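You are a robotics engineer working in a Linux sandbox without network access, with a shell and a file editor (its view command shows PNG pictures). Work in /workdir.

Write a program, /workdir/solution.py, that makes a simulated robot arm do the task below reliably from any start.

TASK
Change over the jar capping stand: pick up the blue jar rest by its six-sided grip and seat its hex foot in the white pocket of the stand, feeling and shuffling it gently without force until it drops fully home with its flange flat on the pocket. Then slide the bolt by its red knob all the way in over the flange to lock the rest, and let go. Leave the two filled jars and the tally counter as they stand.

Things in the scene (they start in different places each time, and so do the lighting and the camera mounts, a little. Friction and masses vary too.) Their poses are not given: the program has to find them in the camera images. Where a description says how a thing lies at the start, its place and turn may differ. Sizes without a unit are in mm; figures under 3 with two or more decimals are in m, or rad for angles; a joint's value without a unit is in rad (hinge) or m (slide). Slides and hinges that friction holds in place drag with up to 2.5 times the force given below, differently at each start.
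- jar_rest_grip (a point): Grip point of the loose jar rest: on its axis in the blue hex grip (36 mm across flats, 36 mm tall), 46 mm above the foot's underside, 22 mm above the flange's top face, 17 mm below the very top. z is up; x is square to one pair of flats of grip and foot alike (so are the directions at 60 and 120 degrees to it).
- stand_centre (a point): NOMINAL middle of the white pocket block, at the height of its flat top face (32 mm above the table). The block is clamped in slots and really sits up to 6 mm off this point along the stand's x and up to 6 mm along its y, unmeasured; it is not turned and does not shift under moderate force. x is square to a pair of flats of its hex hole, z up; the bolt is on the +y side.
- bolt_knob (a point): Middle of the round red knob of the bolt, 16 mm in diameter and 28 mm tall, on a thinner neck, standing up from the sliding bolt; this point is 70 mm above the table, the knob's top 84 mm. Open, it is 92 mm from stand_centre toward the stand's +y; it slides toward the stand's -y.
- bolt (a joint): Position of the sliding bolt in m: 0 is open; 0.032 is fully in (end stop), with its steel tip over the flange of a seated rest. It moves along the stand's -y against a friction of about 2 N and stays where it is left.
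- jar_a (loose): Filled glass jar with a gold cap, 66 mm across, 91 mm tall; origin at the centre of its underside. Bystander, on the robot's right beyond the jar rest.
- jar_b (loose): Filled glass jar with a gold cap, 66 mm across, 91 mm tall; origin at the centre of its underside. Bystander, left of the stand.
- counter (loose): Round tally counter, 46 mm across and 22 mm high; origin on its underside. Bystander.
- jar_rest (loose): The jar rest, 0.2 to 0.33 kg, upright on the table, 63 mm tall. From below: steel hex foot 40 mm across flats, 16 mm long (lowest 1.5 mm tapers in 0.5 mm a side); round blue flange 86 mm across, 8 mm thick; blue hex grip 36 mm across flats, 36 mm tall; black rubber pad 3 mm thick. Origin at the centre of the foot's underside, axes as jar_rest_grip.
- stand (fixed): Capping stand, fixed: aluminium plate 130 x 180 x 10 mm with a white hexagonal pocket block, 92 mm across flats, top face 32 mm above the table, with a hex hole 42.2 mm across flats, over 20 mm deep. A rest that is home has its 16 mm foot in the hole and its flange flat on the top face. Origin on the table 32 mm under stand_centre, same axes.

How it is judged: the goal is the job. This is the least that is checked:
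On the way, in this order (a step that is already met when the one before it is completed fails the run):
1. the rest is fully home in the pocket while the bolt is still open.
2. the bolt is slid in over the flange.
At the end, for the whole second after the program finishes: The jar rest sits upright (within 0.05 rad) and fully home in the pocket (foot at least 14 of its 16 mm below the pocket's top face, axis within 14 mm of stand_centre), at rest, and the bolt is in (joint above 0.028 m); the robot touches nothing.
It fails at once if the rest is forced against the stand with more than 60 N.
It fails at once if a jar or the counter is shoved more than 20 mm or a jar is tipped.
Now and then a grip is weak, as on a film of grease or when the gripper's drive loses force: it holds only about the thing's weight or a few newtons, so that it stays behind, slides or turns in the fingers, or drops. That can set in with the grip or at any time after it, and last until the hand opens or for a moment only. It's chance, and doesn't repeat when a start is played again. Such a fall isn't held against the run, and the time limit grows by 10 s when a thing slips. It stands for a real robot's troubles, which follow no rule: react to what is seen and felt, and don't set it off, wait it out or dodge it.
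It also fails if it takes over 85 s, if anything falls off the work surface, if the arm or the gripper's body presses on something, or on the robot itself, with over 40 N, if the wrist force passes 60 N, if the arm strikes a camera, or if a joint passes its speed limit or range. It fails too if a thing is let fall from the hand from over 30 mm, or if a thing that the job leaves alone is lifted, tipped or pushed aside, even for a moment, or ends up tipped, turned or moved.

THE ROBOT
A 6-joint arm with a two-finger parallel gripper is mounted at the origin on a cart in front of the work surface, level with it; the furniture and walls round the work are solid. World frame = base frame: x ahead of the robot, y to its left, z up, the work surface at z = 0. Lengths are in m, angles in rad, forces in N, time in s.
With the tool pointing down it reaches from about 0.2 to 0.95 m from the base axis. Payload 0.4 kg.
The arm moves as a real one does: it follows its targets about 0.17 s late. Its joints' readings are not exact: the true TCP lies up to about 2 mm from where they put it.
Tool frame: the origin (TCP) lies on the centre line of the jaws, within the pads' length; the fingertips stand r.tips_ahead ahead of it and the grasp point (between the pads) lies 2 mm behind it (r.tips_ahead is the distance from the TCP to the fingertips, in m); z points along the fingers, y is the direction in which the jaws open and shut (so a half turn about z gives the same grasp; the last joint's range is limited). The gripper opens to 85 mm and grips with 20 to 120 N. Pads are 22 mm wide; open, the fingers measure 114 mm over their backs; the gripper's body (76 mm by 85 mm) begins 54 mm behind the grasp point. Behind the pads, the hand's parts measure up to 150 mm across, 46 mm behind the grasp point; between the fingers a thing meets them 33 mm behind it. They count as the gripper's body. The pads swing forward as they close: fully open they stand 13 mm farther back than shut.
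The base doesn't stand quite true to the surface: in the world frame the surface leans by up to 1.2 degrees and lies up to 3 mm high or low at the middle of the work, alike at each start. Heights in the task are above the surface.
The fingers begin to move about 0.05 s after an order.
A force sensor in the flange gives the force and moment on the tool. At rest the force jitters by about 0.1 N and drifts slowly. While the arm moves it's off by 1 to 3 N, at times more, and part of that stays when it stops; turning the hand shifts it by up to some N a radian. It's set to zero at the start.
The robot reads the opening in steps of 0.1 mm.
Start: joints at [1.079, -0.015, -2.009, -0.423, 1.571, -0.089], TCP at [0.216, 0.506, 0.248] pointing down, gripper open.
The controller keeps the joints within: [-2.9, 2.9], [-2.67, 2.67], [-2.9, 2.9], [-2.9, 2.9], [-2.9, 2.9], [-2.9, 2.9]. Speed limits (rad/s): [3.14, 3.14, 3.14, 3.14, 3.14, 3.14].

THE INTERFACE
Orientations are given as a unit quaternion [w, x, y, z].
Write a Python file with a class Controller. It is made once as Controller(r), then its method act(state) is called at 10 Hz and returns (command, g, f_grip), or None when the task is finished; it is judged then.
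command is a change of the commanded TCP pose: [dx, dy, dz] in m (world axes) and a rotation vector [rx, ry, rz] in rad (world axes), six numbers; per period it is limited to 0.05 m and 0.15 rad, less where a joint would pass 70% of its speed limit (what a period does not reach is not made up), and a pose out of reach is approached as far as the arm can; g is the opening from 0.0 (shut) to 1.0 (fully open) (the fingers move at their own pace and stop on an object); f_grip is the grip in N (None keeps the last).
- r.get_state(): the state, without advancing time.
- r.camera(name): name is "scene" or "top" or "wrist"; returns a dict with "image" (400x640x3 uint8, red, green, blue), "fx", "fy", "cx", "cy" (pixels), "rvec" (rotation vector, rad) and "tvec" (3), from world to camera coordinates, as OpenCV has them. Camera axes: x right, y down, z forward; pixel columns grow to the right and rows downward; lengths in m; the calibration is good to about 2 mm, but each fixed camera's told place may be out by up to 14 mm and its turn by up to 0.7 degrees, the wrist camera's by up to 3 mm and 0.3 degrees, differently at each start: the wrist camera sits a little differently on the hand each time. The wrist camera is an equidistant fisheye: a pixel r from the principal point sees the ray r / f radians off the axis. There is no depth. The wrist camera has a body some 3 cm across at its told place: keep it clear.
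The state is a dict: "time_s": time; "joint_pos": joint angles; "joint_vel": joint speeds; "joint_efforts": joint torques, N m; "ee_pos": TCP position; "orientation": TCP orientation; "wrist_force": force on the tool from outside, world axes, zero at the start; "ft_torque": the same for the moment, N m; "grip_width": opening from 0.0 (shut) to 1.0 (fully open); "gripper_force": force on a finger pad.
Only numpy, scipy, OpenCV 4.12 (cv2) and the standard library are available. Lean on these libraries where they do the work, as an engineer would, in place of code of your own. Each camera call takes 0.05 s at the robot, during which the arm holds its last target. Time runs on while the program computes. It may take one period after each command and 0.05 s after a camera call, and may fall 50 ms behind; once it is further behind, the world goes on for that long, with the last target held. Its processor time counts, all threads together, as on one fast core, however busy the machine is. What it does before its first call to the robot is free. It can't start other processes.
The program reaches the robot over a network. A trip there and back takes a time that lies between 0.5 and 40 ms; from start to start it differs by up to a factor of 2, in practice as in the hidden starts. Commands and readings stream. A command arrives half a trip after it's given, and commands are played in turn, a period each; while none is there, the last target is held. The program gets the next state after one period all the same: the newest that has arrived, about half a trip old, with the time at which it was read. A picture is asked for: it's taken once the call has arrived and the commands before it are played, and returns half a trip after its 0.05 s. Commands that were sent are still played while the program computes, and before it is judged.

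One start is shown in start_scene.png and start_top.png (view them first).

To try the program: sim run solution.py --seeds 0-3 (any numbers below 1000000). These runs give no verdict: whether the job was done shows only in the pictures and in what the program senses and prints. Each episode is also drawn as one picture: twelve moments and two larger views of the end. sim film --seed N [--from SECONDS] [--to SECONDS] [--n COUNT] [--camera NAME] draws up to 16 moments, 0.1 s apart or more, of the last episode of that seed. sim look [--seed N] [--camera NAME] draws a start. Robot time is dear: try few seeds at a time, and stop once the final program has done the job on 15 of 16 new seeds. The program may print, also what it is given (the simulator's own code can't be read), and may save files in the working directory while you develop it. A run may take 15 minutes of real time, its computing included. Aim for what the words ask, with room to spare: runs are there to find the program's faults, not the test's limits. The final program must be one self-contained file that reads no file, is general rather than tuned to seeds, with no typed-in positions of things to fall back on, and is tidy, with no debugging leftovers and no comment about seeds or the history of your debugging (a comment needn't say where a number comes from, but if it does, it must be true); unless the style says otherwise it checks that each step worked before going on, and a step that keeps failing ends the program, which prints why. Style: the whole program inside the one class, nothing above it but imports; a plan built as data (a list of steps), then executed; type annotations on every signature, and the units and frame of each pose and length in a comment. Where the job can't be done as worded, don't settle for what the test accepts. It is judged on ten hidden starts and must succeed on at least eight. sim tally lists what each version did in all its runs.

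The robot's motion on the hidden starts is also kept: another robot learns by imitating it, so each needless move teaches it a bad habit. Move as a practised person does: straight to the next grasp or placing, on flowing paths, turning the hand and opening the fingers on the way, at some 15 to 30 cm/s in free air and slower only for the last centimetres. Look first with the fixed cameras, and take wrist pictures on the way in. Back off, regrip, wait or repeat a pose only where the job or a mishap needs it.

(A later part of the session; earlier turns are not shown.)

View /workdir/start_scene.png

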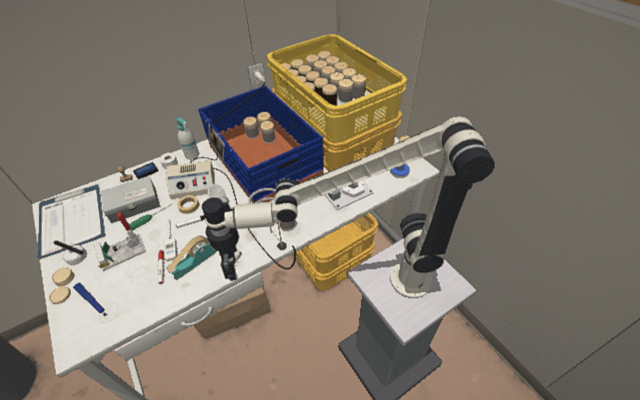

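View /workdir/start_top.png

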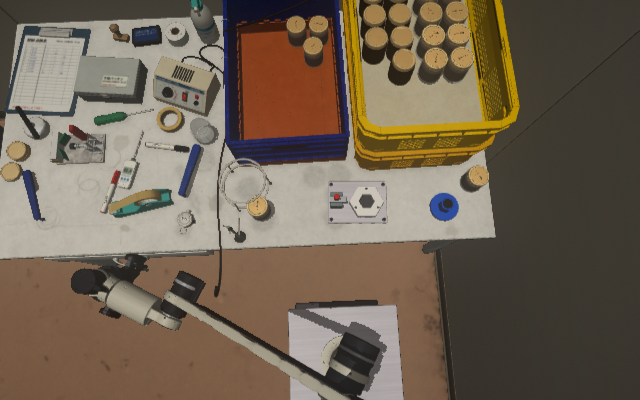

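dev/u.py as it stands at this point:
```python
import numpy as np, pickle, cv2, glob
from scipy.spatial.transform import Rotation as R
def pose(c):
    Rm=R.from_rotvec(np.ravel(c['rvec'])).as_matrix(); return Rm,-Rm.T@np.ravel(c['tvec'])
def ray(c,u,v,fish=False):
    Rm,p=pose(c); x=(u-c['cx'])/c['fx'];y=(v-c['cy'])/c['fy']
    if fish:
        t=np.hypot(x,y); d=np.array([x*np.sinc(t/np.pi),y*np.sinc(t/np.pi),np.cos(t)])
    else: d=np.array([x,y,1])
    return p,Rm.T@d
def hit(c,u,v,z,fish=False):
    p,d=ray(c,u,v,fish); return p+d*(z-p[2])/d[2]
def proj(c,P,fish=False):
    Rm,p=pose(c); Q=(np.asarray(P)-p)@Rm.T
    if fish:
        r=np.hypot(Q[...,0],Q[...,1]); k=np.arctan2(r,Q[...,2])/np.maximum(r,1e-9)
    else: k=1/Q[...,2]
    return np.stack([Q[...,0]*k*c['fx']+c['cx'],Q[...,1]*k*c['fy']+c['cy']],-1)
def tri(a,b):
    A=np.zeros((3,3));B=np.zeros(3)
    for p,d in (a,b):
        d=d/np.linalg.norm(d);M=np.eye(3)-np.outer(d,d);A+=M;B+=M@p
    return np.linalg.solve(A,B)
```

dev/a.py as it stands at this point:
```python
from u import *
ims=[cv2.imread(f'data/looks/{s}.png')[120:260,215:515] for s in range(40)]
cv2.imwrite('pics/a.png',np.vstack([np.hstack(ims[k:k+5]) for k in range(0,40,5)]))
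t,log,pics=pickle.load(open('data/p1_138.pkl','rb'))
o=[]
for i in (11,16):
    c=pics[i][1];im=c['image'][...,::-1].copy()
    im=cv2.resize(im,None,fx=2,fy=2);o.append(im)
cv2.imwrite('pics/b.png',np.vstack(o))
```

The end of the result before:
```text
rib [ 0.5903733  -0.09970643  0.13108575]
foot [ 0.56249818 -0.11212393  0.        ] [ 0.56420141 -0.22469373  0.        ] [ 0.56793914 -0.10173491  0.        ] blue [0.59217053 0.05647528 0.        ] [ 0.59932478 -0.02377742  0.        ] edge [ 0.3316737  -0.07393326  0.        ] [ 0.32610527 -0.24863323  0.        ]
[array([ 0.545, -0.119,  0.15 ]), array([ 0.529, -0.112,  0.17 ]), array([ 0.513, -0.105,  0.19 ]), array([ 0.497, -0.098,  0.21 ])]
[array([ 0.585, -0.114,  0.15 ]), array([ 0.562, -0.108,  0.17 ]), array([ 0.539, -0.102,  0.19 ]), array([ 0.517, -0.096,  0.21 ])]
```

```bash
cd /workdir; cat > dev/vis.py <<'E'
from __future__ import annotations
from dataclasses import dataclass
from typing import Any, Callable
import cv2
import numpy as np
from scipy.optimize import least_squares
from scipy.spatial.transform import Rotation
class V:
    FOOT_LENGTH=.016;FLANGE_TOP=.024;FLANGE_RADIUS=.043;GRIP_TOP=.060;GRIP_HALF=.018;PAD_TOP=.063;PAD_RADIUS=.015
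    HOLE_HALF=.0211;POCKET_TOP=.032;KNOB_RADIUS=.008;KNOB_TOP=.084;KNOB_LENGTH=.028;KNOB_OPEN=.092;JAR_TOP=.091;JAR_RADIUS=.033
    @dataclass
    class View:
        image: np.ndarray; eye: np.ndarray; axes: np.ndarray; focal: np.ndarray; centre: np.ndarray; fisheye: bool
        def project(self, points):
            ray=(points-self.eye)@self.axes
            off=np.hypot(ray[...,:1],ray[...,1:2])+1e-12
            scale=np.arctan2(off,ray[...,2:])/off if self.fisheye else 1/ray[...,2:]
            return ray[...,:2]*scale*self.focal+self.centre
        def sample(self,pixels):
            return cv2.remap(self.image,pixels.astype(np.float32),None,cv2.INTER_LINEAR)
        def plan(self,middle,half,cell):
            xs,ys=(np.arange(-h,h+cell/2,cell) for h in half)
            grid=np.stack(np.meshgrid(xs,ys,[0.],indexing='ij'),-1)[:,:,0]+middle
            return self.sample(self.project(grid)),grid
    def view(self,c,fish):
        axes=Rotation.from_rotvec(np.ravel(c['rvec'])).as_matrix().T
        return self.View(c['image'].astype(np.float32),-axes@np.ravel(c['tvec']),axes,np.array([c['fx'],c['fy']]),np.array([c['cx'],c['cy']]),fish)
    @staticmethod
    def ring(field,inner,outer,cell):
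        n=int(outer/cell);r=np.hypot(*np.mgrid[-n:n+1,-n:n+1])*cell
        k=((r>=inner)&(r<=outer)).astype(np.float32)
        return cv2.filter2D(field.astype(np.float32),-1,k/k.sum())
    @staticmethod
    def blue(c): return (c[...,2]>1.35*c[...,0]+8)&(c[...,2]>1.15*c[...,1])
    @staticmethod
    def red(c): return c[...,0]>1.7*np.maximum(c[...,1],c[...,2])+10
    @staticmethod
    def peak(score,grid):
        i=np.unravel_index(np.argmax(score),score.shape);return grid[i].copy(),float(score[i])
    def spot_rest(self,view,middle,half,cell):
        im,grid=view.plan(middle,half,cell);b=self.blue(im)
        return self.peak(self.ring(b,.02,.043,cell)-1.5*self.ring(b,.047,.058,cell),grid)
    def survey(self,view):
        cell=.003;half=(.21,.66);mid=lambda z:np.array([.42,0,z])
        rest,s=self.spot_rest(view,mid(.024),half,cell)
        im,grid=view.plan(mid(.032),half,cell)
        g=im.mean(-1);lg=np.log(g+10)
        # darkest part of the ring against the hole
        hole=np.minimum(self.ring(lg,.026,.034,cell),self.ring(lg,.036,.044,cell))-self.ring(lg,0,.018,cell)
        tinted=(im.max(-1)-im.min(-1))>.35*im.max(-1)+8
        hole-=2*self.ring(tinted,0,.044,cell)
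        imk,gk=view.plan(mid(.08),half,cell);r=self.red(imk)
        knob=self.ring(r,0,.007,cell)-4*self.ring(r,.015,.024,cell)
        near=cv2.dilate(knob,cv2.getStructuringElement(cv2.MORPH_ELLIPSE,(71,71)))
        best=None
        n,l,st,cs=cv2.connectedComponentsWithStats((knob>.4).astype(np.uint8))
        for i in range(1,n):
            k=gk[l==i].mean(0);d=np.linalg.norm(grid[...,:2]-k[:2],axis=-1)
            h,sc=self.peak(np.where(abs(d-.092)<.012,hole,-9),grid)
            if best is None or sc>best[0]: best,second=(sc,h,k),best
        imj,gj=view.plan(mid(.091),half,cell)
        gold=(imj[...,1]>1.2*imj[...,2])&(imj[...,1]>.68*imj[...,0])&(imj[...,0]>.8*imj[...,1])
        lj=np.log(imj[...,:2].mean(-1)+10)-np.log(imj[...,2]+10)
        js=self.ring(lj,0,.027,cell)-self.ring(lj,.036,.046,cell)
        js-=np.sqrt(np.maximum(self.ring(lj**2,0,.027,cell)-self.ring(lj,0,.027,cell)**2,0))
        pk=(js==cv2.dilate(js,np.ones((21,21))))&(js>.1)
        return rest,s,best,n-1,gj[pk],js[pk]
E
cat > dev/a.py <<'E'
from u import *
from vis import V
import time
np.set_printoptions(precision=3,suppress=True,linewidth=200)
T=pickle.load(open('data/tops.pkl','rb'));v=V();ims=[]
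for s,c in T.items():
    w=v.view(c,False);t=time.time();rest,sc,b,n,jars,js=v.survey(w);t=time.time()-t
    d=b[2]-b[1]
    print(s,rest[:2],'%.2f'%sc,'hole %.2f'%b[0],b[1][:2],n,'yaw %.0f'%np.degrees(np.arctan2(d[1],d[0])),'jar %.3f'%np.linalg.norm(jars[:,:2]-rest[:2],axis=1).min(),js,'%.3f'%t)
    im=c['image'][...,::-1].copy()
    for P,col in [(rest,(0,255,255)),(b[1],(0,255,0)),(b[2],(255,0,255))]+[(j,(0,0,255)) for j in jars]: cv2.circle(im,w.project(P).round().astype(int),3,col,-1)
    ims.append(im[130:250,215:515])
cv2.imwrite('pics/a.png',np.vstack([np.hstack(ims[k:k+6]) for k in range(0,78,6)]))
E
python3 dev/a.py
```

View /workdir/pics/a.png

```text
0 [ 0.471 -0.201] 0.93 hole 1.05 [0.435 0.036] 2 yaw 74 jar 0.059 [0.177 0.114 0.108 0.138 0.209 0.209 0.405 0.101 0.425 0.21  0.252 0.287 0.181 0.206 0.163 0.446 0.396 0.694 0.425 0.26  0.261 0.284 0.301 0.566] 0.173
1 [ 0.444 -0.138] 0.94 hole 1.04 [0.441 0.039] 2 yaw 107 jar 0.064 [0.225 0.128 0.105 0.154 0.104 0.193 0.202 0.405 0.198 0.1   0.194 0.419 0.268 0.293 0.191 0.239 0.175 0.165 0.497 0.459 0.567 0.394 0.27  0.27  0.304 0.504 0.32 ] 0.179
2 [ 0.435 -0.288] 0.94 hole 1.24 [0.45  0.066] 2 yaw 74 jar 0.049 [0.126 0.196 0.127 0.141 0.106 0.217 0.379 0.214 0.202 0.415 0.26  0.293 0.171 0.147 0.191 0.18  0.185 0.168 0.482 0.479 0.612 0.278 0.265 0.264 0.289 0.432 0.399 0.293] 0.129
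3 [ 0.465 -0.171] 0.94 hole 1.10 [0.417 0.048] 2 yaw 91 jar 0.054 [0.201 0.145 0.104 0.179 0.395 0.103 0.183 0.185 0.406 0.259 0.28  0.162 0.222 0.179 0.162 0.155 0.428 0.493 0.378 0.613 0.262 0.265 0.278 0.536 0.27  0.31 ] 0.120
4 [ 0.372 -0.276] 0.96 hole 0.91 [ 0.441 -0.036] 2 yaw 75 jar 0.049 [0.16  0.128 0.145 0.172 0.178 0.181 0.174 0.347 0.225 0.265 0.137 0.144 0.173 0.157 0.205 0.528 0.541 0.391 0.641 0.258 0.276 0.531 0.313 0.224 0.36 ] 0.119
5 [ 0.384 -0.357] 0.94 hole 0.97 [0.438 0.033] 2 yaw 79 jar 0.087 [0.115 0.102 0.152 0.187 0.349 0.213 0.241 0.136 0.178 0.159 0.16  0.13  0.447 0.539 0.465 0.29  0.27  0.253 0.436 0.205 0.319] 0.120
6 [ 0.396 -0.21 ] 0.96 hole 0.75 [0.423 0.072] 2 yaw 91 jar 0.054 [0.147 0.106 0.145 0.143 0.158 0.142 0.285 0.172 0.196 0.189 0.19  0.192 0.142 0.119 0.237 0.174 0.258] 0.118
7 [ 0.465 -0.21 ] 0.95 hole 1.01 [ 0.426 -0.012] 2 yaw 80 jar 0.056 [0.167 0.1   0.122 0.192 0.322 0.197 0.198 0.351 0.248 0.271 0.138 0.186 0.21  0.179 0.143 0.459 0.498 0.249 0.283 0.433 0.275 0.412 0.238 0.351] 0.118
8 [ 0.465 -0.366] 0.91 hole 0.99 [0.429 0.015] 2 yaw 105 jar 0.082 [0.115 0.168 0.351 0.279 0.156 0.207 0.24  0.121 0.166 0.141 0.172 0.16  0.493 0.416 0.351 0.599 0.27  0.28  0.442 0.198 0.311] 0.125
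9 [ 0.444 -0.189] 0.94 hole 1.05 [0.471 0.048] 2 yaw 105 jar 0.054 [0.131 0.126 0.124 0.103 0.161 0.149 0.258 0.166 0.159 0.319 0.251 0.268 0.152 0.191 0.182 0.165 0.484 0.477 0.512 0.308 0.284 0.297 0.393 0.328] 0.122
10 [ 0.459 -0.291] 0.93 hole 0.91 [ 0.432 -0.024] 2 yaw 77 jar 0.062 [0.133 0.111 0.168 0.17  0.25  0.174 0.382 0.172 0.2   0.222 0.358 0.47  0.18  0.241 0.156 0.612 0.115 0.214 0.163 0.236] 0.120
11 [ 0.474 -0.114] 0.95 hole 1.27 [0.429 0.045] 2 yaw 67 jar 0.057 [0.144 0.176 0.142 0.135 0.102 0.204 0.222 0.419 0.42  0.211 0.213 0.261 0.287 0.149 0.177 0.203 0.15  0.477 0.5   0.305 0.529 0.259 0.295 0.429 0.304] 0.121
12 [ 0.444 -0.312] 0.93 hole 0.96 [0.441 0.   ] 2 yaw 77 jar 0.058 [0.168 0.126 0.111 0.124 0.168 0.168 0.302 0.18  0.102 0.268 0.332 0.294 0.159 0.218 0.135 0.488 0.523 0.297 0.547 0.276 0.308 0.492 0.218 0.349] 0.122
13 [ 0.411 -0.153] 0.97 hole 0.93 [ 0.411 -0.012] 2 yaw 78 jar 0.057 [0.131 0.116 0.147 0.155 0.366 0.153 0.147 0.367 0.17  0.198 0.113 0.209 0.193 0.137 0.217 0.179 0.319 0.101 0.174 0.241] 0.120
14 [ 0.387 -0.186] 0.96 hole 1.25 [ 0.432 -0.003] 2 yaw 105 jar 0.054 [0.131 0.18  0.152 0.142 0.107 0.41  0.203 0.2   0.104 0.203 0.101 0.395 0.269 0.298 0.138 0.221 0.157 0.492 0.407 0.649 0.493 0.269 0.266 0.314 0.295 0.572 0.291] 0.121
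15 [ 0.429 -0.309] 0.95 hole 0.73 [ 0.429 -0.024] 2 yaw 75 jar 0.057 [0.105 0.125 0.238 0.13  0.125 0.224 0.172 0.15  0.174 0.147 0.174 0.138 0.11  0.191 0.138 0.198] 0.124
16 [ 0.411 -0.246] 0.96 hole 1.04 [0.444 0.045] 2 yaw 87 jar 0.051 [0.142 0.133 0.103 0.11  0.182 0.326 0.185 0.177 0.346 0.233 0.254 0.172 0.165 0.123 0.181 0.13  0.555 0.491 0.338 0.531 0.286 0.27  0.441 0.226 0.339] 0.121
17 [ 0.429 -0.273] 0.91 hole 0.92 [ 0.438 -0.006] 2 yaw 84 jar 0.057 [0.113 0.146 0.149 0.303 0.146 0.153 0.152 0.339 0.166 0.187 0.101 0.11  0.102 0.188 0.193 0.181 0.183 0.158 0.212 0.155 0.235] 0.124
18 [ 0.444 -0.234] 0.94 hole 1.06 [0.453 0.   ] 2 yaw 78 jar 0.054 [0.137 0.162 0.154 0.129 0.1   0.197 0.408 0.197 0.104 0.196 0.201 0.424 0.102 0.264 0.282 0.163 0.215 0.161 0.159 0.16  0.464 0.472 0.363 0.59  0.261 0.264 0.309 0.459 0.354 0.292] 0.128
19 [ 0.375 -0.246] 0.96 hole 0.95 [0.444 0.066] 2 yaw 72 jar 0.059 [0.112 0.102 0.102 0.109 0.19  0.19  0.35  0.196 0.369 0.163 0.181 0.123 0.114 0.394 0.36  0.345 0.17  0.323 0.137 0.479 0.234 0.15  0.223] 0.154
20 [ 0.393 -0.126] 0.94 hole 1.35 [0.456 0.033] 2 yaw 91 jar 0.058 [0.182 0.113 0.147 0.12  0.164 0.376 0.103 0.18  0.33  0.112 0.261 0.282 0.149 0.159 0.161 0.202 0.15  0.404 0.617 0.121 0.265 0.282 0.39  0.358 0.314] 0.131
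21 [ 0.387 -0.276] 0.96 hole 0.91 [ 0.462 -0.015] 2 yaw 77 jar 0.056 [0.116 0.165 0.164 0.311 0.17  0.347 0.158 0.173 0.101 0.217 0.296 0.152 0.11  0.165 0.121 0.436 0.148 0.228] 0.140
22 [ 0.441 -0.216] 0.97 hole 0.93 [ 0.453 -0.054] 2 yaw 96 jar 0.051 [0.139 0.111 0.12  0.16  0.152 0.284 0.17  0.366 0.159 0.155 0.215 0.248 0.14  0.164 0.209 0.207 0.535 0.544 0.639 0.4   0.272 0.258 0.225 0.567 0.384] 0.124
23 [ 0.438 -0.159] 0.96 hole 1.41 [0.441 0.078] 2 yaw 75 jar 0.052 [0.148 0.192 0.128 0.144 0.208 0.206 0.424 0.213 0.103 0.201 0.255 0.402 0.288 0.178 0.22  0.147 0.177 0.462 0.47  0.302 0.255 0.642 0.271 0.287 0.483 0.606 0.268] 0.128
24 [ 0.48  -0.294] 0.95 hole 0.90 [0.477 0.042] 2 yaw 92 jar 0.081 [0.119 0.109 0.1   0.168 0.167 0.185 0.17  0.212 0.216 0.241 0.15  0.149 0.156 0.148 0.186 0.521 0.529 0.477 0.197 0.24  0.257 0.24  0.4   0.207 0.351] 0.129
25 [ 0.369 -0.267] 0.92 hole 1.09 [ 0.429 -0.153] 1 yaw 81 jar 0.055 [0.149 0.16  0.209 0.177 0.353 0.197 0.208 0.237 0.128 0.178 0.192 0.144 0.204 0.255 0.116 0.216] 0.122
26 [ 0.432 -0.249] 0.96 hole 0.89 [0.438 0.045] 2 yaw 100 jar 0.050 [0.158 0.108 0.123 0.149 0.154 0.152 0.271 0.155 0.361 0.147 0.229 0.254 0.108 0.133 0.207 0.22  0.113 0.231 0.223 0.202 0.28  0.212 0.293] 0.134
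27 [ 0.39 -0.3 ] 0.97 hole 1.09 [0.423 0.012] 2 yaw 87 jar 0.057 [0.162 0.147 0.109 0.126 0.178 0.196 0.194 0.198 0.378 0.105 0.206 0.374 0.269 0.294 0.179 0.173 0.221 0.175 0.482 0.495 0.504 0.308 0.274 0.299 0.443 0.328] 0.126
28 [ 0.384 -0.129] 0.97 hole 1.09 [ 0.42  -0.003] 2 yaw 70 jar 0.061 [0.14  0.166 0.146 0.132 0.105 0.18  0.18  0.333 0.18  0.101 0.3   0.265 0.307 0.156 0.198 0.145 0.144 0.471 0.491 0.335 0.556 0.276 0.307 0.436 0.227 0.326] 0.128
29 [ 0.423 -0.36 ] 0.92 hole 1.05 [ 0.417 -0.039] 2 yaw 78 jar 0.063 [0.206 0.116 0.104 0.151 0.106 0.188 0.193 0.403 0.464 0.106 0.21  0.101 0.269 0.294 0.177 0.226 0.15  0.159 0.48  0.514 0.573 0.403 0.271 0.274 0.306 0.551 0.246 0.32 ] 0.127
30 [ 0.375 -0.258] 0.96 hole 1.26 [0.447 0.033] 2 yaw 96 jar 0.051 [0.102 0.122 0.106 0.102 0.185 0.189 0.382 0.195 0.382 0.193 0.214 0.104 0.111 0.435 0.342 0.304 0.197 0.254 0.157 0.44  0.169 0.233] 0.123
31 [ 0.45 -0.15] 0.95 hole 0.98 [ 0.438 -0.03 ] 2 yaw 93 jar 0.058 [0.101 0.135 0.108 0.153 0.177 0.263 0.157 0.136 0.264 0.232 0.286 0.171 0.171 0.176 0.218 0.461 0.355 0.243 0.277 0.452 0.315 0.339 0.181 0.309] 0.121
32 [ 0.411 -0.288] 0.96 hole 0.83 [0.447 0.036] 2 yaw 88 jar 0.054 [0.17  0.116 0.102 0.139 0.102 0.194 0.195 0.246 0.101 0.197 0.258 0.259 0.286 0.139 0.147 0.157 0.145 0.21  0.548 0.506 0.312 0.266 0.48  0.28  0.443 0.156 0.354] 0.129
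33 [ 0.429 -0.225] 0.99 hole 0.99 [ 0.411 -0.075] 2 yaw 82 jar 0.054 [0.208 0.156 0.106 0.197 0.208 0.211 0.231 0.105 0.202 0.2   0.324 0.273 0.298 0.148 0.153 0.211 0.156 0.499 0.54  0.562 0.415 0.271 0.292 0.557 0.253 0.268 0.364] 0.138
34 [ 0.381 -0.192] 0.97 hole 0.78 [0.414 0.123] 2 yaw 98 jar 0.055 [0.115 0.129 0.133 0.131 0.31  0.14  0.281 0.16  0.162 0.195 0.177 0.119 0.118 0.203 0.148 0.232] 0.123
35 [ 0.399 -0.306] 0.93 hole 0.79 [ 0.435 -0.054] 1 yaw 106 jar 0.055 [0.148 0.152 0.156 0.299 0.155 0.355 0.14  0.158 0.214 0.154 0.152 0.157 0.16  0.123 0.237 0.132 0.204] 0.120
36 [ 0.411 -0.348] 0.93 hole 0.82 [0.42  0.057] 2 yaw 88 jar 0.054 [0.133 0.138 0.145 0.315 0.365 0.134 0.17  0.108 0.234 0.21  0.193 0.23  0.196 0.148 0.181 0.178 0.265] 0.123
37 [ 0.375 -0.234] 0.95 hole 1.04 [0.435 0.018] 2 yaw 98 jar 0.055 [0.173 0.118 0.129 0.105 0.151 0.182 0.193 0.313 0.197 0.392 0.242 0.262 0.169 0.166 0.163 0.198 0.465 0.536 0.55  0.304 0.291 0.268 0.227 0.492 0.267 0.375] 0.118
38 [ 0.462 -0.291] 0.93 hole 0.89 [0.441 0.057] 2 yaw 101 jar 0.089 [0.124 0.102 0.155 0.342 0.153 0.348 0.173 0.194 0.101 0.17  0.211 0.225 0.173 0.122 0.15  0.178 0.245] 0.137
39 [ 0.411 -0.282] 0.95 hole 1.00 [ 0.45  -0.096] 2 yaw 84 jar 0.056 [0.142 0.109 0.111 0.183 0.33  0.177 0.187 0.189 0.235 0.334 0.255 0.188 0.149 0.145 0.183 0.164 0.505 0.543 0.454 0.687 0.287 0.296 0.356 0.518 0.367] 0.143
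40 [ 0.39  -0.234] 0.93 hole 0.97 [ 0.438 -0.003] 2 yaw 75 jar 0.054 [0.121 0.114 0.104 0.162 0.161 0.311 0.157 0.366 0.202 0.235 0.101 0.128 0.133 0.217 0.221 0.191 0.202 0.274 0.175 0.197] 0.136
41 [ 0.384 -0.21 ] 0.93 hole 0.96 [0.441 0.048] 2 yaw 106 jar 0.058 [0.138 0.188 0.134 0.148 0.158 0.159 0.16  0.372 0.158 0.371 0.206 0.235 0.2   0.198 0.207 0.199 0.158 0.167 0.251 0.24 ] 0.120
42 [ 0.378 -0.285] 0.94 hole 0.75 [ 0.417 -0.036] 2 yaw 98 jar 0.054 [0.101 0.129 0.145 0.225 0.141 0.143 0.155 0.281 0.172 0.188 0.152 0.187 0.155 0.22  0.167 0.155] 0.146
43 [ 0.369 -0.243] 0.96 hole 0.99 [0.441 0.003] 2 yaw 105 jar 0.051 [0.146 0.123 0.114 0.104 0.15  0.116 0.159 0.34  0.177 0.244 0.334 0.268 0.177 0.197 0.206 0.184 0.478 0.546 0.412 0.585 0.281 0.298 0.558 0.236 0.365] 0.144
44 [ 0.477 -0.279] 0.93 hole 1.33 [0.435 0.024] 2 yaw 107 jar 0.070 [0.208 0.125 0.152 0.196 0.398 0.105 0.204 0.103 0.394 0.271 0.294 0.184 0.18  0.221 0.159 0.159 0.491 0.504 0.431 0.638 0.271 0.275 0.311 0.551 0.291 0.305] 0.137
45 [ 0.471 -0.246] 0.93 hole 1.27 [ 0.441 -0.054] 2 yaw 105 jar 0.055 [0.151 0.191 0.125 0.142 0.104 0.204 0.201 0.411 0.216 0.209 0.259 0.414 0.289 0.157 0.164 0.225 0.166 0.474 0.433 0.307 0.544 0.256 0.265 0.279 0.47  0.289 0.304] 0.155
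46 [ 0.42  -0.282] 0.93 hole 0.90 [ 0.42  -0.111] 2 yaw 99 jar 0.072 [0.111 0.1   0.114 0.15  0.343 0.171 0.371 0.235 0.253 0.138 0.195 0.157 0.146 0.467 0.466 0.45  0.148 0.289 0.254 0.288 0.216 0.316] 0.123
47 [ 0.381 -0.261] 0.95 hole 1.07 [0.432 0.06 ] 2 yaw 77 jar 0.051 [0.177 0.122 0.128 0.198 0.19  0.346 0.197 0.196 0.109 0.389 0.273 0.299 0.139 0.147 0.214 0.142 0.431 0.54  0.345 0.57  0.271 0.301 0.317 0.43  0.298 0.254] 0.132
48 [ 0.441 -0.192] 0.95 hole 1.02 [0.423 0.042] 2 yaw 100 jar 0.054 [0.143 0.18  0.102 0.135 0.181 0.183 0.349 0.192 0.181 0.349 0.265 0.289 0.192 0.192 0.187 0.201 0.189 0.48  0.477 0.517 0.341 0.281 0.308 0.497 0.325] 0.154
49 [ 0.42  -0.198] 0.93 hole 0.92 [0.444 0.009] 2 yaw 96 jar 0.051 [0.103 0.104 0.158 0.156 0.349 0.155 0.147 0.363 0.179 0.203 0.193 0.223 0.186 0.183 0.146 0.253 0.155 0.227] 0.169
50 [ 0.417 -0.186] 0.96 hole 1.10 [0.459 0.09 ] 2 yaw 107 jar 0.054 [0.195 0.145 0.114 0.203 0.207 0.411 0.216 0.214 0.401 0.249 0.284 0.188 0.172 0.216 0.493 0.512 0.342 0.717 0.26  0.288 0.558 0.478 0.313] 0.181
51 [ 0.393 -0.237] 0.94 hole 0.95 [0.462 0.006] 3 yaw 81 jar 0.048 [0.151 0.119 0.1   0.166 0.281 0.164 0.172 0.214 0.325 0.157 0.174 0.121 0.102 0.238 0.458 0.408 0.6   0.381 0.275 0.27  0.484 0.23  0.327] 0.181
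52 [ 0.423 -0.321] 0.92 hole 1.37 [ 0.42  -0.066] 2 yaw 72 jar 0.052 [0.18  0.138 0.121 0.143 0.105 0.211 0.203 0.204 0.416 0.102 0.214 0.101 0.258 0.399 0.288 0.154 0.167 0.229 0.16  0.153 0.514 0.503 0.45  0.838 0.257 0.268 0.311 0.627 0.626 0.298] 0.167
53 [ 0.465 -0.174] 0.94 hole 1.14 [0.429 0.03 ] 2 yaw 106 jar 0.052 [0.189 0.112 0.132 0.139 0.1   0.197 0.199 0.315 0.417 0.202 0.194 0.264 0.296 0.141 0.157 0.22  0.151 0.139 0.274 0.28  0.42  0.341 0.553 0.266 0.26  0.295 0.3   0.306 0.448 0.25 ] 0.177
54 [ 0.447 -0.243] 0.93 hole 0.72 [0.423 0.057] 2 yaw 92 jar 0.054 [0.101 0.12  0.228 0.128 0.125 0.132 0.147 0.28  0.168 0.135 0.176 0.19  0.151 0.153 0.142 0.232] 0.173
55 [ 0.39  -0.216] 0.94 hole 0.96 [0.438 0.003] 2 yaw 82 jar 0.054 [0.14  0.103 0.109 0.182 0.181 0.335 0.106 0.179 0.352 0.266 0.289 0.159 0.156 0.168 0.18  0.155 0.448 0.323 0.213 0.275 0.401 0.297 0.274 0.318] 0.170
56 [ 0.474 -0.156] 0.94 hole 1.25 [ 0.432 -0.024] 2 yaw 99 jar 0.072 [0.186 0.131 0.103 0.15  0.102 0.199 0.199 0.361 0.105 0.184 0.335 0.266 0.289 0.165 0.162 0.224 0.175 0.526 0.517 0.715 0.437 0.266 0.3   0.579 0.412 0.321] 0.177
57 [ 0.42  -0.234] 0.97 hole 1.00 [ 0.414 -0.051] 2 yaw 82 jar 0.054 [0.126 0.149 0.138 0.122 0.104 0.185 0.188 0.192 0.293 0.193 0.374 0.257 0.28  0.132 0.152 0.197 0.149 0.137 0.491 0.385 0.535 0.334 0.274 0.3   0.441 0.296 0.322] 0.162
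58 [ 0.381 -0.276] 0.92 hole 0.93 [0.432 0.069] 2 yaw 81 jar 0.054 [0.117 0.103 0.148 0.139 0.365 0.142 0.366 0.15  0.167 0.166 0.175 0.117 0.156 0.137 0.119 0.306 0.142 0.211] 0.119
59 [ 0.471 -0.174] 0.97 hole 0.95 [ 0.411 -0.039] 2 yaw 83 jar 0.060 [0.119 0.15  0.1   0.131 0.102 0.186 0.298 0.185 0.188 0.188 0.341 0.169 0.195 0.18  0.155 0.518 0.523 0.374 0.599 0.152 0.105 0.511 0.274 0.183] 0.123
60 [ 0.432 -0.24 ] 0.94 hole 1.02 [ 0.441 -0.105] 1 yaw 114 jar 0.050 [0.105 0.181 0.188 0.341 0.172 0.184 0.173 0.367 0.158 0.179 0.215 0.262 0.159 0.163 0.215 0.14  0.388 0.178 0.152 0.223] 0.115
61 [ 0.36  -0.327] 0.95 hole 0.87 [0.462 0.039] 2 yaw 101 jar 0.048 [0.124 0.153 0.114 0.123 0.213 0.168 0.188 0.173 0.201 0.358 0.256 0.273 0.159 0.157 0.203 0.166 0.166 0.459 0.515 0.537 0.276 0.295 0.28  0.414 0.241 0.233 0.338] 0.117
62 [ 0.378 -0.156] 0.99 hole 1.03 [0.45  0.087] 2 yaw 84 jar 0.055 [0.178 0.138 0.1   0.113 0.18  0.18  0.317 0.183 0.183 0.343 0.243 0.277 0.127 0.207 0.148 0.512 0.546 0.389 0.688 0.261 0.28  0.501 0.325 0.235 0.355] 0.126
63 [ 0.393 -0.255] 0.93 hole 0.94 [ 0.45  -0.063] 2 yaw 88 jar 0.058 [0.119 0.145 0.14  0.356 0.15  0.283 0.174 0.2   0.192 0.224 0.181 0.142 0.147 0.162 0.215 0.237] 0.118
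64 [ 0.363 -0.18 ] 0.98 hole 0.75 [ 0.438 -0.075] 2 yaw 88 jar 0.057 [0.178 0.139 0.235 0.22  0.14  0.15  0.145 0.196 0.283 0.242 0.272 0.156 0.157 0.166 0.145 0.191 0.148 0.521 0.542 0.376 0.606 0.259 0.288 0.508 0.361] 0.116
65 [ 0.387 -0.192] 0.96 hole 1.21 [0.429 0.054] 2 yaw 84 jar 0.054 [0.2   0.124 0.148 0.103 0.199 0.196 0.196 0.417 0.2   0.105 0.382 0.266 0.287 0.171 0.212 0.149 0.154 0.483 0.489 0.606 0.437 0.262 0.264 0.299 0.572 0.294 0.328] 0.137
66 [ 0.39  -0.252] 0.93 hole 1.00 [ 0.45  -0.021] 2 yaw 95 jar 0.059 [0.171 0.129 0.124 0.136 0.34  0.123 0.359 0.243 0.268 0.193 0.159 0.205 0.173 0.137 0.538 0.284 0.302 0.535 0.305 0.376] 0.133
67 [ 0.372 -0.201] 0.99 hole 1.19 [0.465 0.06 ] 2 yaw 83 jar 0.054 [0.176 0.125 0.241 0.193 0.198 0.193 0.11  0.201 0.364 0.197 0.395 0.258 0.286 0.183 0.203 0.493 0.441 0.338 0.535 0.276 0.299 0.524 0.248 0.266 0.341] 0.136
68 [ 0.435 -0.15 ] 0.98 hole 1.11 [0.444 0.036] 2 yaw 98 jar 0.063 [0.121 0.109 0.376 0.176 0.17  0.164 0.392 0.174 0.193 0.104 0.203 0.203 0.144 0.174 0.214 0.148 0.354 0.125 0.215] 0.130
69 [ 0.366 -0.285] 0.94 hole 0.88 [0.444 0.066] 2 yaw 100 jar 0.051 [0.136 0.123 0.153 0.172 0.165 0.345 0.174 0.379 0.168 0.189 0.237 0.2   0.21  0.126 0.173 0.585 0.165 0.239] 0.128
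70 [ 0.42  -0.171] 0.93 hole 0.85 [0.438 0.09 ] 1 yaw 111 jar 0.068 [0.162 0.163 0.35  0.165 0.363 0.163 0.19  0.105 0.193 0.194 0.182 0.169 0.319 0.15  0.263 0.364 0.142 0.213] 0.128
71 [ 0.432 -0.231] 0.79 hole 0.58 [ 0.435 -0.075] 2 yaw 93 jar 0.161 [0.332 0.346 0.156 0.175 0.153 0.162 0.191 0.123 0.191] 0.138
72 [ 0.375 -0.339] 0.92 hole 0.88 [0.459 0.042] 2 yaw 75 jar 0.047 [0.135 0.115 0.157 0.158 0.147 0.145 0.304 0.153 0.402 0.163 0.185 0.177 0.21  0.18  0.169 0.202 0.138 0.154 0.59  0.225] 0.123
73 [ 0.366 -0.234] 0.95 hole 1.09 [0.465 0.06 ] 2 yaw 109 jar 0.057 [0.131 0.131 0.14  0.121 0.203 0.215 0.215 0.21  0.349 0.209 0.388 0.268 0.296 0.166 0.16  0.23  0.165 0.465 0.491 0.306 0.504 0.273 0.3   0.413 0.247 0.317] 0.119
74 [ 0.438 -0.183] 0.95 hole 1.09 [0.411 0.045] 3 yaw 98 jar 0.057 [0.154 0.161 0.164 0.129 0.125 0.109 0.209 0.209 0.207 0.419 0.206 0.106 0.107 0.419 0.27  0.293 0.143 0.136 0.219 0.143 0.444 0.419 0.458 0.54  0.264 0.267 0.307 0.536 0.268] 0.128
75 [ 0.426 -0.216] 0.95 hole 1.07 [0.45  0.012] 2 yaw 102 jar 0.051 [0.136 0.132 0.131 0.166 0.176 0.274 0.177 0.17  0.102 0.169 0.272 0.343 0.299 0.176 0.226 0.167 0.466 0.482 0.295 0.471 0.264 0.305 0.394 0.183 0.323] 0.121
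76 [ 0.432 -0.162] 0.96 hole 1.34 [0.456 0.057] 2 yaw 96 jar 0.052 [0.187 0.102 0.142 0.122 0.426 0.212 0.213 0.426 0.207 0.209 0.252 0.28  0.162 0.209 0.165 0.194 0.481 0.465 0.646 0.43  0.251 0.277 0.307 0.555 0.393] 0.122
77 [ 0.477 -0.315] 0.93 hole 1.23 [0.426 0.042] 2 yaw 82 jar 0.067 [0.208 0.131 0.104 0.148 0.109 0.431 0.199 0.41  0.106 0.203 0.1   0.266 0.292 0.181 0.178 0.227 0.184 0.497 0.513 0.599 0.486 0.269 0.306 0.617 0.212 0.321] 0.121
78 [ 0.408 -0.159] 0.97 hole 0.86 [0.495 0.273] 2 yaw -136 jar 0.054 [0.225 0.102 0.175 0.104 0.102 0.115 0.188 0.119 0.18  0.18  0.291 0.273 0.284 0.315 0.157 0.178 0.145 0.561 0.538 0.298 0.499 0.279 0.474 0.213 0.353] 0.118
79 [ 0.432 -0.183] 0.92 hole 0.59 [0.447 0.06 ] 2 yaw 70 jar 0.065 [0.139 0.14  0.142 0.284 0.143 0.354 0.148 0.173 0.156 0.166 0.151 0.108 0.186 0.132 0.279 0.14  0.193] 0.130
```

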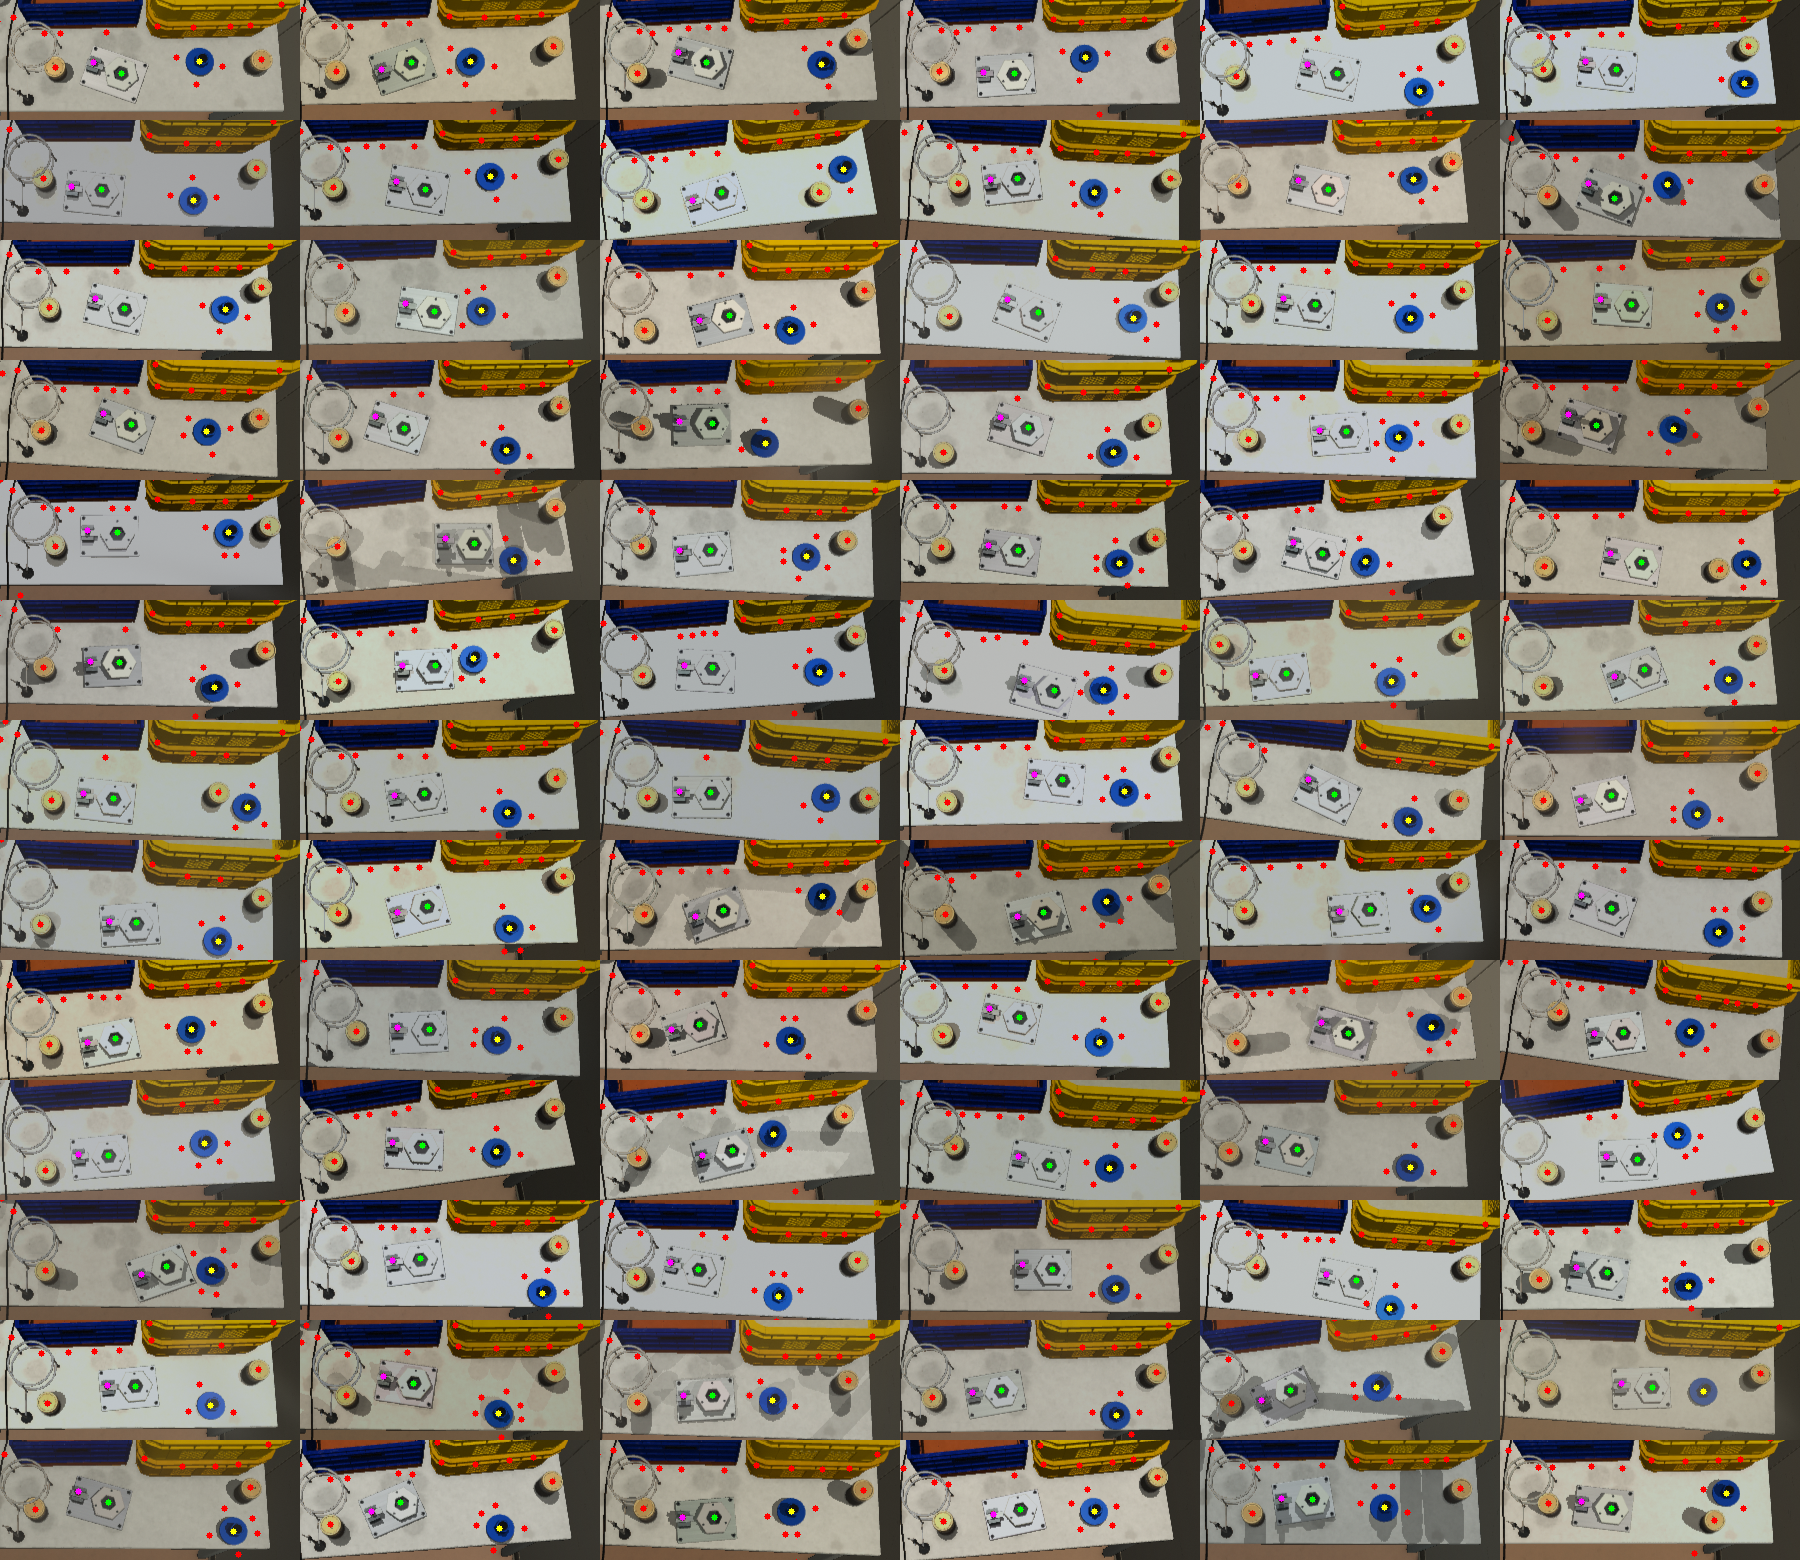

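```bash
cd /workdir; cat > dev/a.py <<'E'
from u import *
ims=[cv2.resize(cv2.imread(f'data/looks/{s}.png')[110:260,200:515],None,fx=3,fy=3,interpolation=cv2.INTER_CUBIC) for s in (78,71,79,70)]
for f in sorted(glob.glob('data/p0*')):
    ims.append(cv2.resize(pickle.load(open(f,'rb'))[1]['top']['image'][110:260,200:515,::-1],None,fx=3,fy=3,interpolation=cv2.INTER_CUBIC))
cv2.imwrite('pics/a.png',np.vstack([np.hstack(ims[k:k+2]) for k in (0,2,4)]))
E
python3 dev/a.py
```

View /workdir/pics/a.png

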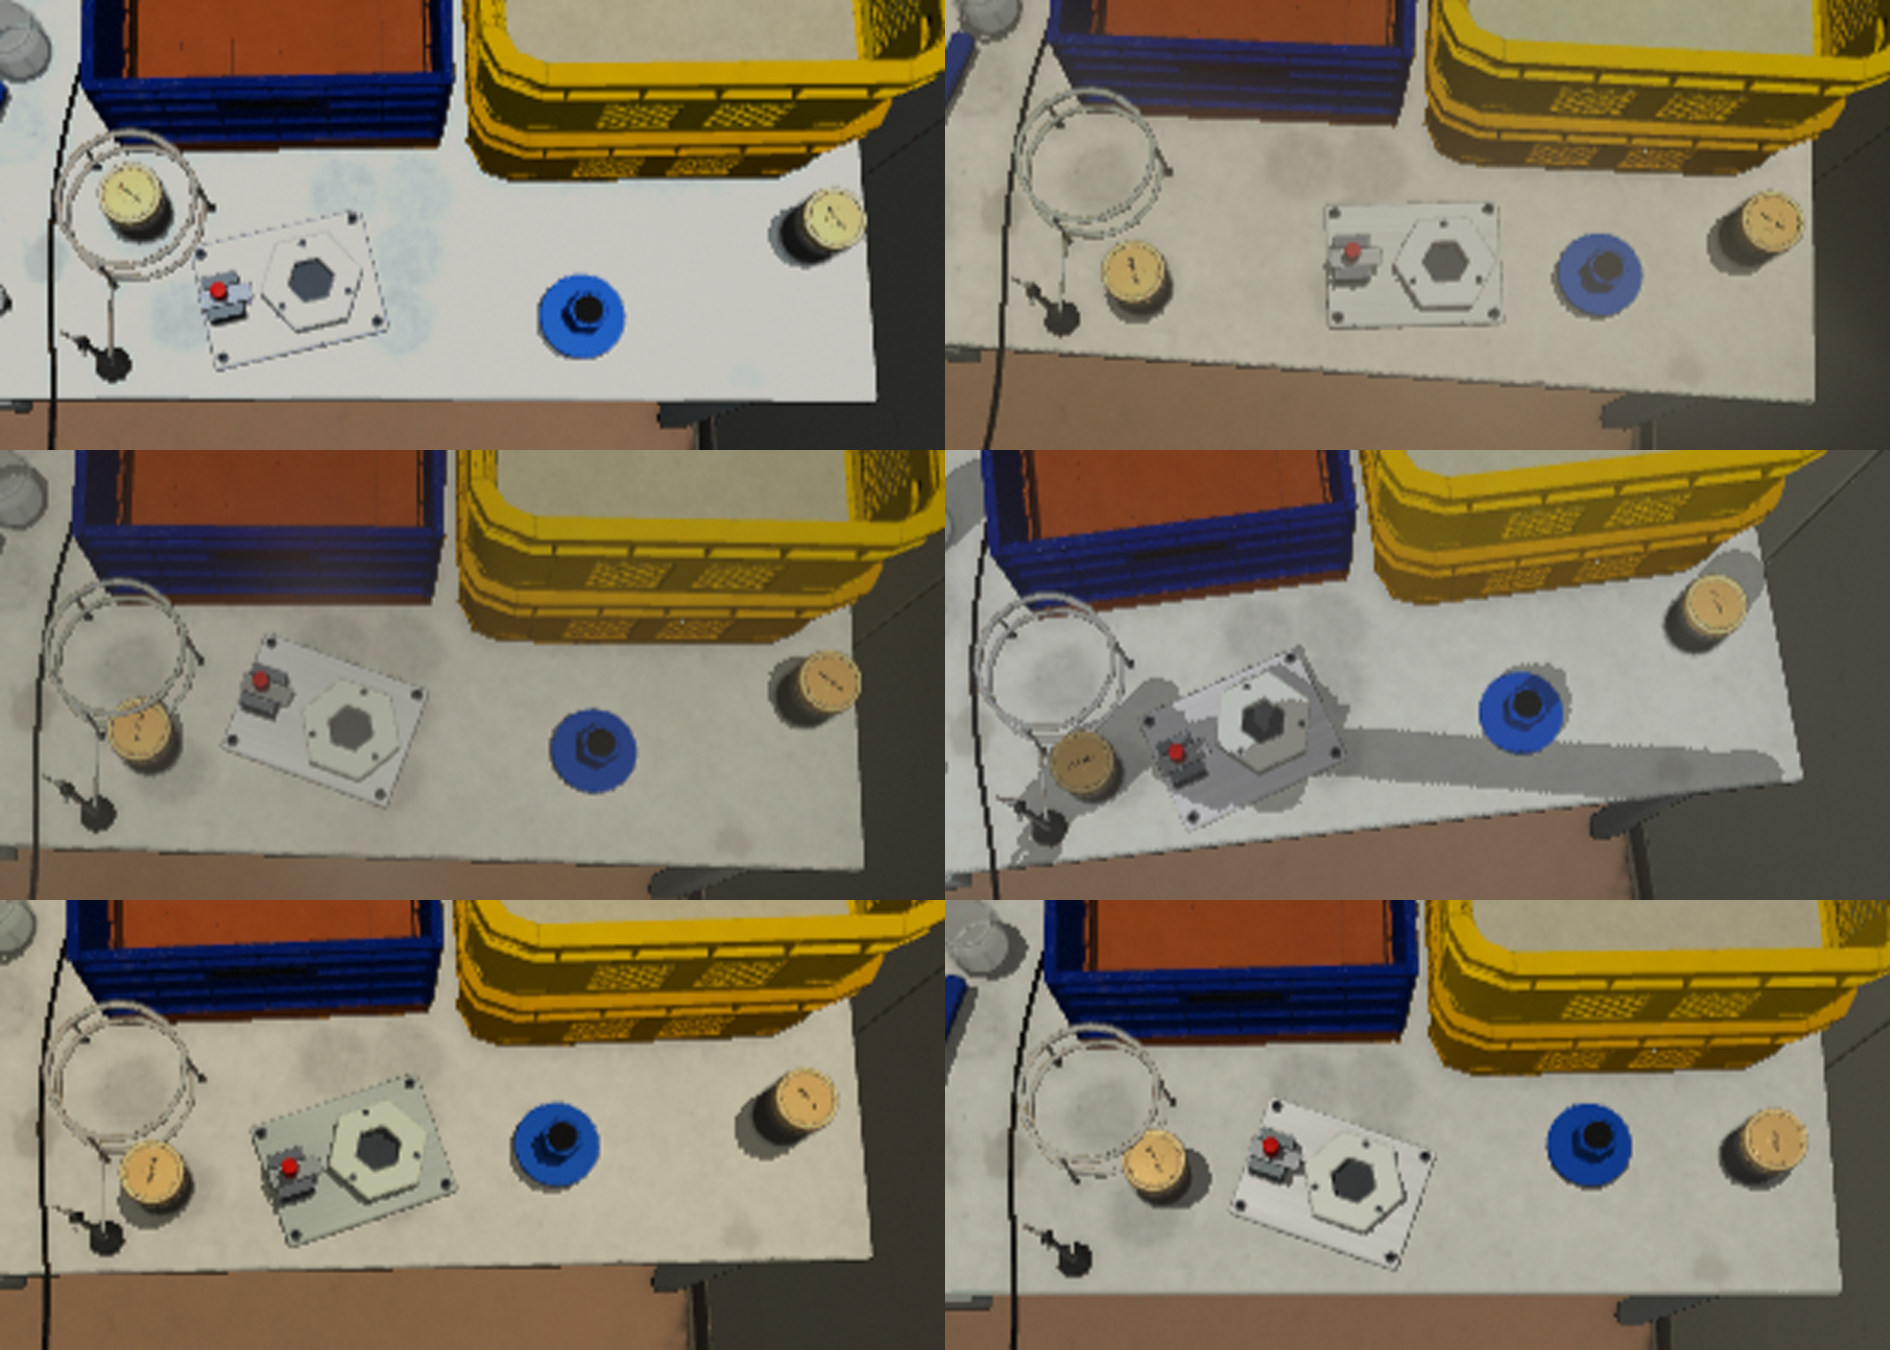

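```bash
cd /workdir; cat > dev/a.py <<'E'
from u import *
t,log,pics=pickle.load(open('data/p1_138.pkl','rb'))
cv2.imwrite('pics/a.png',np.vstack([cv2.resize(pics[i][1]['image'][:300,200:,::-1],None,fx=2,fy=2,interpolation=cv2.INTER_CUBIC) for i in (3,5)]))
E
python3 dev/a.py
```

View /workdir/pics/a.png

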